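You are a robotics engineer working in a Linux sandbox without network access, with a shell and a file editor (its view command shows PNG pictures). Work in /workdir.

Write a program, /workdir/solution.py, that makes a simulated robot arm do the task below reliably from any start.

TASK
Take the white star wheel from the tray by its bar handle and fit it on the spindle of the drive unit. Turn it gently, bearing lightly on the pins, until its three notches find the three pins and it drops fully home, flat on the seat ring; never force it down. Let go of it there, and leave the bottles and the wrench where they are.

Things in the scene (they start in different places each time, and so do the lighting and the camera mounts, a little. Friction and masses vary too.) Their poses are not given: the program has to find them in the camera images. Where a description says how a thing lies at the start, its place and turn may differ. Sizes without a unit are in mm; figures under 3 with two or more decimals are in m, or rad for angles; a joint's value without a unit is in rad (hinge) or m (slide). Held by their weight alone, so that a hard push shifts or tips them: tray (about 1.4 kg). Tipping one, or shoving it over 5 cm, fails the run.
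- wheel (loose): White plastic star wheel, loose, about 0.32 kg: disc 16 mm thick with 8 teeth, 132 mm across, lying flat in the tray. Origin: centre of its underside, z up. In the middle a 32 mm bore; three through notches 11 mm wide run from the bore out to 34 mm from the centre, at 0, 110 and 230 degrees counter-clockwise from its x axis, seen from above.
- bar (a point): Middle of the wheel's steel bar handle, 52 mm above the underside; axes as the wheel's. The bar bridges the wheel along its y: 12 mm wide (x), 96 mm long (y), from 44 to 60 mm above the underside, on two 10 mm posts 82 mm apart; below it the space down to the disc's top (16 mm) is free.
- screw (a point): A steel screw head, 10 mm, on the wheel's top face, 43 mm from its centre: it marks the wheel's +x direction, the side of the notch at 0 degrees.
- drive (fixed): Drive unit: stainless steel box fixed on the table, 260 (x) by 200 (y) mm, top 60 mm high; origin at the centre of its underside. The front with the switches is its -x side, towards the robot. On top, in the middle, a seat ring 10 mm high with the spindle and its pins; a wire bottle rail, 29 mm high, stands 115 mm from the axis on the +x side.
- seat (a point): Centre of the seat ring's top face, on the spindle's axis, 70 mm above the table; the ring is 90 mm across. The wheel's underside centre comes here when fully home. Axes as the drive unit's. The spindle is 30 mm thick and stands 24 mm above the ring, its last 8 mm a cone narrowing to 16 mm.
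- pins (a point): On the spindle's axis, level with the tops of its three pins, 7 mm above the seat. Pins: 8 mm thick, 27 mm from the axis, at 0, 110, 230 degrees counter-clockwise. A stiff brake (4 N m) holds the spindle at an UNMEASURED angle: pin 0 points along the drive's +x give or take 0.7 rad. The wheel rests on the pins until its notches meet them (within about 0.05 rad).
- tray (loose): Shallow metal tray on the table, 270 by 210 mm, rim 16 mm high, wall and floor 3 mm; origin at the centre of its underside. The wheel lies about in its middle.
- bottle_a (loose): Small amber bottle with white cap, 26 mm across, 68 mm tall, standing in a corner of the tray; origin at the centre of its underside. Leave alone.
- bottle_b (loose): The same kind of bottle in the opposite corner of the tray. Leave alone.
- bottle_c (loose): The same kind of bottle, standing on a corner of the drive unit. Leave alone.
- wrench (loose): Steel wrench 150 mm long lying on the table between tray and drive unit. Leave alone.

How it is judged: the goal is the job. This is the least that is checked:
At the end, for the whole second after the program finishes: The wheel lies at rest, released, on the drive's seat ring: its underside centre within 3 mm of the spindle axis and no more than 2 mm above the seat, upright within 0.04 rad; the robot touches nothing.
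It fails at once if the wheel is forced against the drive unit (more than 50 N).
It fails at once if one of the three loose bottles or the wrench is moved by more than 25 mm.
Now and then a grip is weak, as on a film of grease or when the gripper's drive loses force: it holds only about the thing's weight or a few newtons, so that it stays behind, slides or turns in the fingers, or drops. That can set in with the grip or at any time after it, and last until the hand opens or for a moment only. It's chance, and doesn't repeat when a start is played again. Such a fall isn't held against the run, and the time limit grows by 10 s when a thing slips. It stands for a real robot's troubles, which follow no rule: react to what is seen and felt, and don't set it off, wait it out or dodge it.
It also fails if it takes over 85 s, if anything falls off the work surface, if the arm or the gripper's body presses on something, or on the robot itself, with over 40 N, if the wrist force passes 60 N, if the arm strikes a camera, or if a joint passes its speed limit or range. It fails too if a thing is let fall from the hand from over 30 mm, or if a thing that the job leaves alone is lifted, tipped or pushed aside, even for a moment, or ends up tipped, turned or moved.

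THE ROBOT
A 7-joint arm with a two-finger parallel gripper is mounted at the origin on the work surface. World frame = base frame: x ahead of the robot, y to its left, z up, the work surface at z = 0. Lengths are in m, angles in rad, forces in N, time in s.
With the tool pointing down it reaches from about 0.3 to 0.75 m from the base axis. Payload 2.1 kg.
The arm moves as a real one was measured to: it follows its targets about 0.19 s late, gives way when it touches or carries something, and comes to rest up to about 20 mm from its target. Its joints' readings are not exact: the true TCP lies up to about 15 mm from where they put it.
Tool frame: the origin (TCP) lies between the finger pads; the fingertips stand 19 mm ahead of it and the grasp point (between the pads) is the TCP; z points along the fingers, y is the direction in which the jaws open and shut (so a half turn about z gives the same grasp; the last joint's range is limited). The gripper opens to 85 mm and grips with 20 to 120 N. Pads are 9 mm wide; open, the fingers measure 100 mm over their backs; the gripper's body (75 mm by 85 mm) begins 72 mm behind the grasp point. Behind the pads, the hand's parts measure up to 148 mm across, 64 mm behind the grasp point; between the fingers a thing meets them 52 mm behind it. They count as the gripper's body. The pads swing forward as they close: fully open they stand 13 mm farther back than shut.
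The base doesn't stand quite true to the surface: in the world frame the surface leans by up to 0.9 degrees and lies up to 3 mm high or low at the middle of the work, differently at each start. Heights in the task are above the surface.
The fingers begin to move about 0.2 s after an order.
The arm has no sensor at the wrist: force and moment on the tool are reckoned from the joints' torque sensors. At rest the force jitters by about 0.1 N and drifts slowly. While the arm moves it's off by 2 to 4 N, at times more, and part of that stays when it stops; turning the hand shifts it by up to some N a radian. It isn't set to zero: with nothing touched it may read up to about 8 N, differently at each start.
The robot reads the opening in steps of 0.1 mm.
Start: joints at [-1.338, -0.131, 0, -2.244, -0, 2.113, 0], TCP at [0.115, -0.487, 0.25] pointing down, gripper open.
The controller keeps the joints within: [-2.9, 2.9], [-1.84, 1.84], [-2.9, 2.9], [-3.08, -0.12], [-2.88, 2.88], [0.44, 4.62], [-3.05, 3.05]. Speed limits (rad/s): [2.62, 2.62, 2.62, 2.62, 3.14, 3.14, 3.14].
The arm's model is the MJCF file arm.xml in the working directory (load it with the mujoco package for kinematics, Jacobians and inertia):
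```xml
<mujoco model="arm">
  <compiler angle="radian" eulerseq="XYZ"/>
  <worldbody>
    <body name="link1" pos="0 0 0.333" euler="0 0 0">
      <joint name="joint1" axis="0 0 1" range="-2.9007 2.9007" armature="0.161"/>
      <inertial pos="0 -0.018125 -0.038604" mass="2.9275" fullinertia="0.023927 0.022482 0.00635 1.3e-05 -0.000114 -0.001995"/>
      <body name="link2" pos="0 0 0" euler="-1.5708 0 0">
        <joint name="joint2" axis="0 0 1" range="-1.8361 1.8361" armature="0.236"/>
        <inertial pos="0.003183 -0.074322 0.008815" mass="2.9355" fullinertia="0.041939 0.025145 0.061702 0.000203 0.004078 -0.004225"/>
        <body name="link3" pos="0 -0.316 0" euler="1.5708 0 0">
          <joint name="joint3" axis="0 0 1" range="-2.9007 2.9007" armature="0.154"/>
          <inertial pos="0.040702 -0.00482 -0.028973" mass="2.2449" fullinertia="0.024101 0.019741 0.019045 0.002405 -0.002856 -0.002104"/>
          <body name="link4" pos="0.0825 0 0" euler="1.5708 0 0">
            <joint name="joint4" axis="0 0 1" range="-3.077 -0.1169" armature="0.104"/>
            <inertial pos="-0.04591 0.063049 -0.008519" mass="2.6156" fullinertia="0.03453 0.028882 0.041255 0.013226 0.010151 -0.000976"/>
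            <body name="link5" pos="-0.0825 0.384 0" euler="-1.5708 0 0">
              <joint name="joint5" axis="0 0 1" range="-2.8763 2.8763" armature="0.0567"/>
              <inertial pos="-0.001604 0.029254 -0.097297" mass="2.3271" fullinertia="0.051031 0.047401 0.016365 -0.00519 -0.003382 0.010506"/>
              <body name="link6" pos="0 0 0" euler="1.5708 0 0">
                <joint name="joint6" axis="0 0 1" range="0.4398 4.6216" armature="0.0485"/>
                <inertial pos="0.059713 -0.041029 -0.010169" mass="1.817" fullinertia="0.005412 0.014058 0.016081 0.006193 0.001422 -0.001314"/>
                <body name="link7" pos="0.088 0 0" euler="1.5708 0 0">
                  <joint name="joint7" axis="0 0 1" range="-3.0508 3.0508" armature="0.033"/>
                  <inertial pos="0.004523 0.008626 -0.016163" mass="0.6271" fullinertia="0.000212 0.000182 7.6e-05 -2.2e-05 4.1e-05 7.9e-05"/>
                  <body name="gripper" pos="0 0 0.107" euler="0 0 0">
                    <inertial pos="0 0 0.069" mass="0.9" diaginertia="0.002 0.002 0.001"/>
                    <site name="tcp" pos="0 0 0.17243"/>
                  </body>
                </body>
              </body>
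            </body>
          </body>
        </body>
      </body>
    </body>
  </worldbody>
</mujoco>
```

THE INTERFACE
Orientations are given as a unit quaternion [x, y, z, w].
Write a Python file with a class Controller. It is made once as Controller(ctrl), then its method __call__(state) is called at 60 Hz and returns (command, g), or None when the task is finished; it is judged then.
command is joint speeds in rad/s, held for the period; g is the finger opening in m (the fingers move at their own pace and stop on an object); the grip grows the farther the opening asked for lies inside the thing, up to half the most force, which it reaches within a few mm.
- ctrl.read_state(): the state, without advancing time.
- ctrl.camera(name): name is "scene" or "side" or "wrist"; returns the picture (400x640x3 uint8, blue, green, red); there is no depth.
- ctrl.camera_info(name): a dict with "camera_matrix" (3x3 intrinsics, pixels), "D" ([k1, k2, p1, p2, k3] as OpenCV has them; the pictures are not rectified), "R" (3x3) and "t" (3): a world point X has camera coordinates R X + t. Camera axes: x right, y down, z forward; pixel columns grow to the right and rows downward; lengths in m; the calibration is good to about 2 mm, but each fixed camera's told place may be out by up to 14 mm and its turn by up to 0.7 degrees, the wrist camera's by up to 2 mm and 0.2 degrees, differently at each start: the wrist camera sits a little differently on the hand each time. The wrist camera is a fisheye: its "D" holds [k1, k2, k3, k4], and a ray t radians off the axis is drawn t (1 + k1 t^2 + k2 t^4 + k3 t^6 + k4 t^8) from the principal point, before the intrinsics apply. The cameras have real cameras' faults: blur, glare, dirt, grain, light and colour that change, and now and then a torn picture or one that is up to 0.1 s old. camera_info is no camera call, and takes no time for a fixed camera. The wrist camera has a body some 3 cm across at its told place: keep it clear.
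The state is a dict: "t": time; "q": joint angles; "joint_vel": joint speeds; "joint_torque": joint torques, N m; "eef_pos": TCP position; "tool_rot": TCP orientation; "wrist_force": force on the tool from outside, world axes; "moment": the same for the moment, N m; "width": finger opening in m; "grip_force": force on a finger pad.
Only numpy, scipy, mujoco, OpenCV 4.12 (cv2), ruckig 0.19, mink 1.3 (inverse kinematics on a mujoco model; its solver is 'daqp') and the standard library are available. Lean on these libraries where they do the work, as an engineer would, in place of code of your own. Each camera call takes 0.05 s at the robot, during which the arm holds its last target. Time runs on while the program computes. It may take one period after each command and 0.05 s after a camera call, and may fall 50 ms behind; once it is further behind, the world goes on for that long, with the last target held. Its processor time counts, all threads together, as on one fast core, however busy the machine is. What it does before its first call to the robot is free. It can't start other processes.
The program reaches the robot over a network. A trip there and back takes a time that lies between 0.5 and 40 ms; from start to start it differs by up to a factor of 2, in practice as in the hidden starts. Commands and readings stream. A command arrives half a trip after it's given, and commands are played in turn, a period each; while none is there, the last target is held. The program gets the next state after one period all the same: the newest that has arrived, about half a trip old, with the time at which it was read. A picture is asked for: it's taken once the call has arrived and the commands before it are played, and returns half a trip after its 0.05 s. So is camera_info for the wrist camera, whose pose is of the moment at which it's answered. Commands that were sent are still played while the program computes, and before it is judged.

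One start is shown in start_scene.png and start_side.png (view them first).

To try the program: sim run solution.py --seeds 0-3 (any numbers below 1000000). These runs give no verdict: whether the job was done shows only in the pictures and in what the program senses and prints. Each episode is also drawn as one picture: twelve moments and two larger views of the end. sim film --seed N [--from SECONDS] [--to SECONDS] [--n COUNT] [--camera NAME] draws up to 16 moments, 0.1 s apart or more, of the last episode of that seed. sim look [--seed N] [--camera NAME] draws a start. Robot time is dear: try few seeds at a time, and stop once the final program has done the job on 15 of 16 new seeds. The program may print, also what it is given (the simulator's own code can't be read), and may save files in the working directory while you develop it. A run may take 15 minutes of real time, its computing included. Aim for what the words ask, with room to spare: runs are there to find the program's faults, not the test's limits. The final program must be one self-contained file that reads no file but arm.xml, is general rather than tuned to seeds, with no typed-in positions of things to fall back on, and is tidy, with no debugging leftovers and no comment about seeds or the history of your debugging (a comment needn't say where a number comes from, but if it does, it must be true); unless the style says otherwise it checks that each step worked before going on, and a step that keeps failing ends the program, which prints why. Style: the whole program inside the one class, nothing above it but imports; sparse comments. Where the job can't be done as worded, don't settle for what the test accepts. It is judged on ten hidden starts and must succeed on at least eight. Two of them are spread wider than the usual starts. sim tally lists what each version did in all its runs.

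View /workdir/start_scene.png

View /workdir/start_side.png

```bash
cd /workdir; ls -la; sim --help; nproc; python -V; sim tally
```

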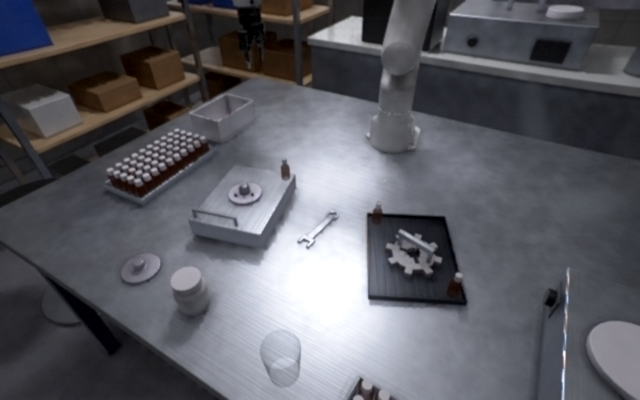

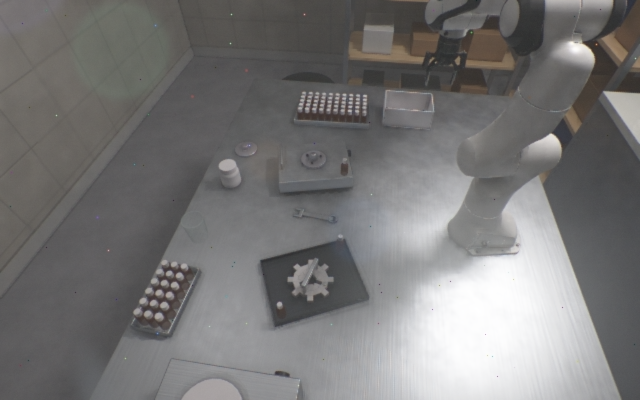

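```text
total 580
drwxr-xr-x  3 agent agent   4096 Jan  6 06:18 .
drwxr-xr-x 23 root  root    4096 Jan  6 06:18 ..
-rw-r--r--  1 agent agent   2519 Jan  1  1970 arm.xml
drwxr-xr-x  2 agent agent   4096 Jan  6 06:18 pics
-rw-r--r--  1 agent agent 295044 Jan  1  1970 start_scene.png
-rw-r--r--  1 agent agent 274520 Jan  1  1970 start_side.png
usage: sim [-h] {run,look,film,tally} ...

positional arguments:
  {run,look,film,tally}

options:
  -h, --help            show this help message and exit
4
Python 3.13.15
no runs yet
```

```bash
cd /workdir; sim run --help; sim look --help; sim film --help; for s in 1 2 3 4 5 6; do sim look --seed $s; done; ls pics
```

```text
usage: sim run [-h] [--seeds SEEDS] [--film] program

positional arguments:
  program

options:
  -h, --help     show this help message and exit
  --seeds SEEDS
  --film
usage: sim look [-h] [--seed SEED] [--camera CAMERA]

options:
  -h, --help       show this help message and exit
  --seed SEED
  --camera CAMERA
usage: sim film [-h] [--seed SEED] [--from START] [--to STOP] [--n N]
                [--camera CAMERA]

options:
  -h, --help       show this help message and exit
  --seed SEED
  --from START
  --to STOP
  --n N
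  --camera CAMERA
picture: /workdir/pics/look_1.png
picture: /workdir/pics/look_2.png
picture: /workdir/pics/look_3.png
picture: /workdir/pics/look_4.png
picture: /workdir/pics/look_5.png
picture: /workdir/pics/look_6.png
look_1.png
look_2.png
look_3.png
look_4.png
look_5.png
look_6.png
```

```bash
cd /workdir; python -c "
import cv2,numpy as np
ims=[cv2.imread(f'pics/look_{i}.png') for i in range(1,7)]
print(ims[0].shape)
cv2.imwrite('m.png',np.vstack([np.hstack(ims[i:i+2]) for i in (0,2,4)]))
"; sim look --seed 1 --camera wrist
```

View /workdir/m.png

```text
(400, 640, 3)
picture: /workdir/pics/look_7.png
```

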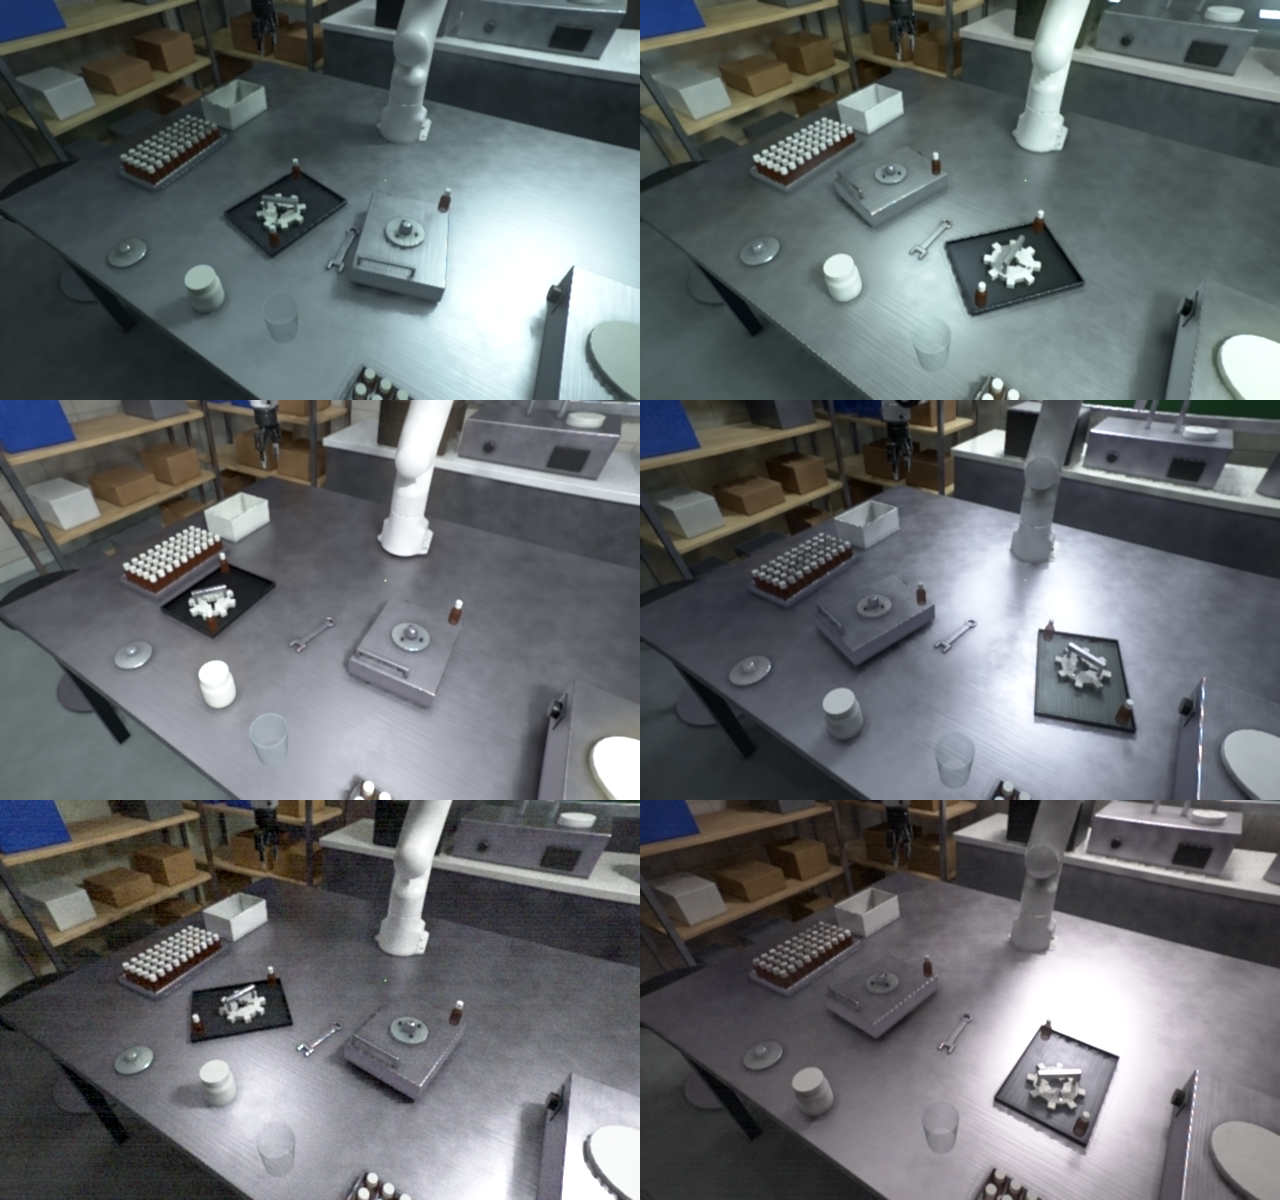

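View /workdir/pics/look_7.png

```bash
cd /workdir; mkdir -p data; cat > p0.py <<'E'
import numpy as np, cv2, pickle, time
class Controller:
    def __init__(s,ctrl):
        s.c=ctrl
    def __call__(s,st):
        np.set_printoptions(precision=4,suppress=True)
        print(st)
        d={'st':st}
        for n in ['scene','side','wrist']:
            d[n]=(s.c.camera(n),s.c.camera_info(n)); print(n,d[n][1], s.c.read_state()['t'])
        pickle.dump(d,open('data/first.pkl','wb'))
        return None
E
sim run p0.py --seeds 1; ls -la data
```

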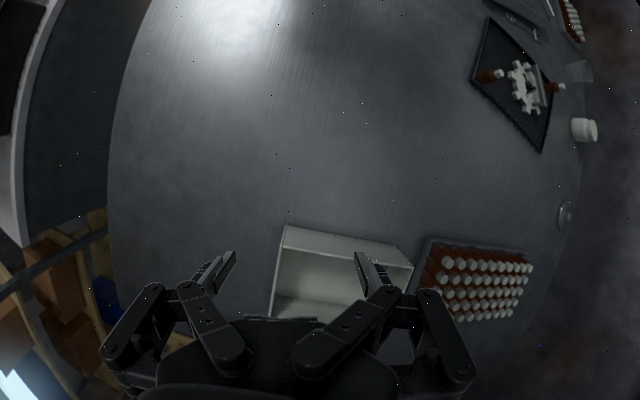

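```text
seed 1: ran (1.49 s)
  peaks (forces smoothed over 0.04 s; joint_speed as a share of its limit): {'wrist_N': 0.05, 'joint_speed': 0.0}
  printed:
    {'t': 0.0, 'q': array([-1.338 , -0.1263,  0.    , -2.243 ,  0.    ,  2.1128, -0.    ]), 'joint_vel': array([-0.0006, -0.0002,  0.0007,  0.0006,  0.0006,  0.0002,  0.0005]), 'joint_torque': array([  0.6698, -27.3735,   0.6126,  23.195 ,   0.7391,   2.2826,
            -0.0696]), 'eef_pos': array([ 0.1153, -0.4865,  0.2482]), 'tool_rot': array([ 0.7844, -0.6202, -0.0015, -0.0012]), 'wrist_force': array([-0.2127, -2.0759, -0.4969]), 'moment': array([-0.0127, -0.0071, -0.0014]), 'grip_force': 0.0, 'width': 0.0854}
    scene {'camera_matrix': array([[355.3556,   0.    , 319.5   ],
           [  0.    , 355.3556, 199.5   ],
           [  0.    ,   0.    ,   1.    ]]), 'D': array([-0.05,  0.06,  0.  ,  0.  ,  0.  ]), 'R': array([[-0.5359,  0.8443, -0.0074],
           [ 0.5694,  0.3549, -0.7415],
           [-0.6234, -0.4016, -0.6709]]), 't': array([ 0.2952, -0.2489,  1.2709])} 0.0583
    side {'camera_matrix': array([[360.225 ,   0.    , 321.2333],
           [  0.    , 359.8583, 200.35  ],
           [  0.    ,   0.    ,   1.    ]]), 'D': array([-0.0533,  0.0613,  0.0001,  0.0002, -0.0203]), 'R': array([[-0.9924, -0.1223,  0.0145],
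           [-0.0995,  0.7275, -0.6788],
           [ 0.0725, -0.6751, -0.7341]]), 't': array([0.4734, 0.1148, 1.1564])} 0.125
    wrist {'camera_matrix': array([[246.16 ,   0.   , 312.924],
           [  0.   , 246.184, 212.576],
           [  0.   ,   0.   ,   1.   ]]), 'D': array([-0.0232,  0.0018, -0.0002, -0.0006]), 'R': array([[ 0.9732,  0.2299, -0.0007],
           [ 0.222 , -0.9387,  0.2638],
           [ 0.0599, -0.2569, -0.9646]]), 't': array([-0.0132, -0.515 ,  0.2743])} 0.1917
1 run
total 2260
drwxr-xr-x 2 agent agent    4096 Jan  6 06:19 .
drwxr-xr-x 4 agent agent    4096 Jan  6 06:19 ..
-rw-r--r-- 1 agent agent 2305991 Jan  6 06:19 first.pkl
```

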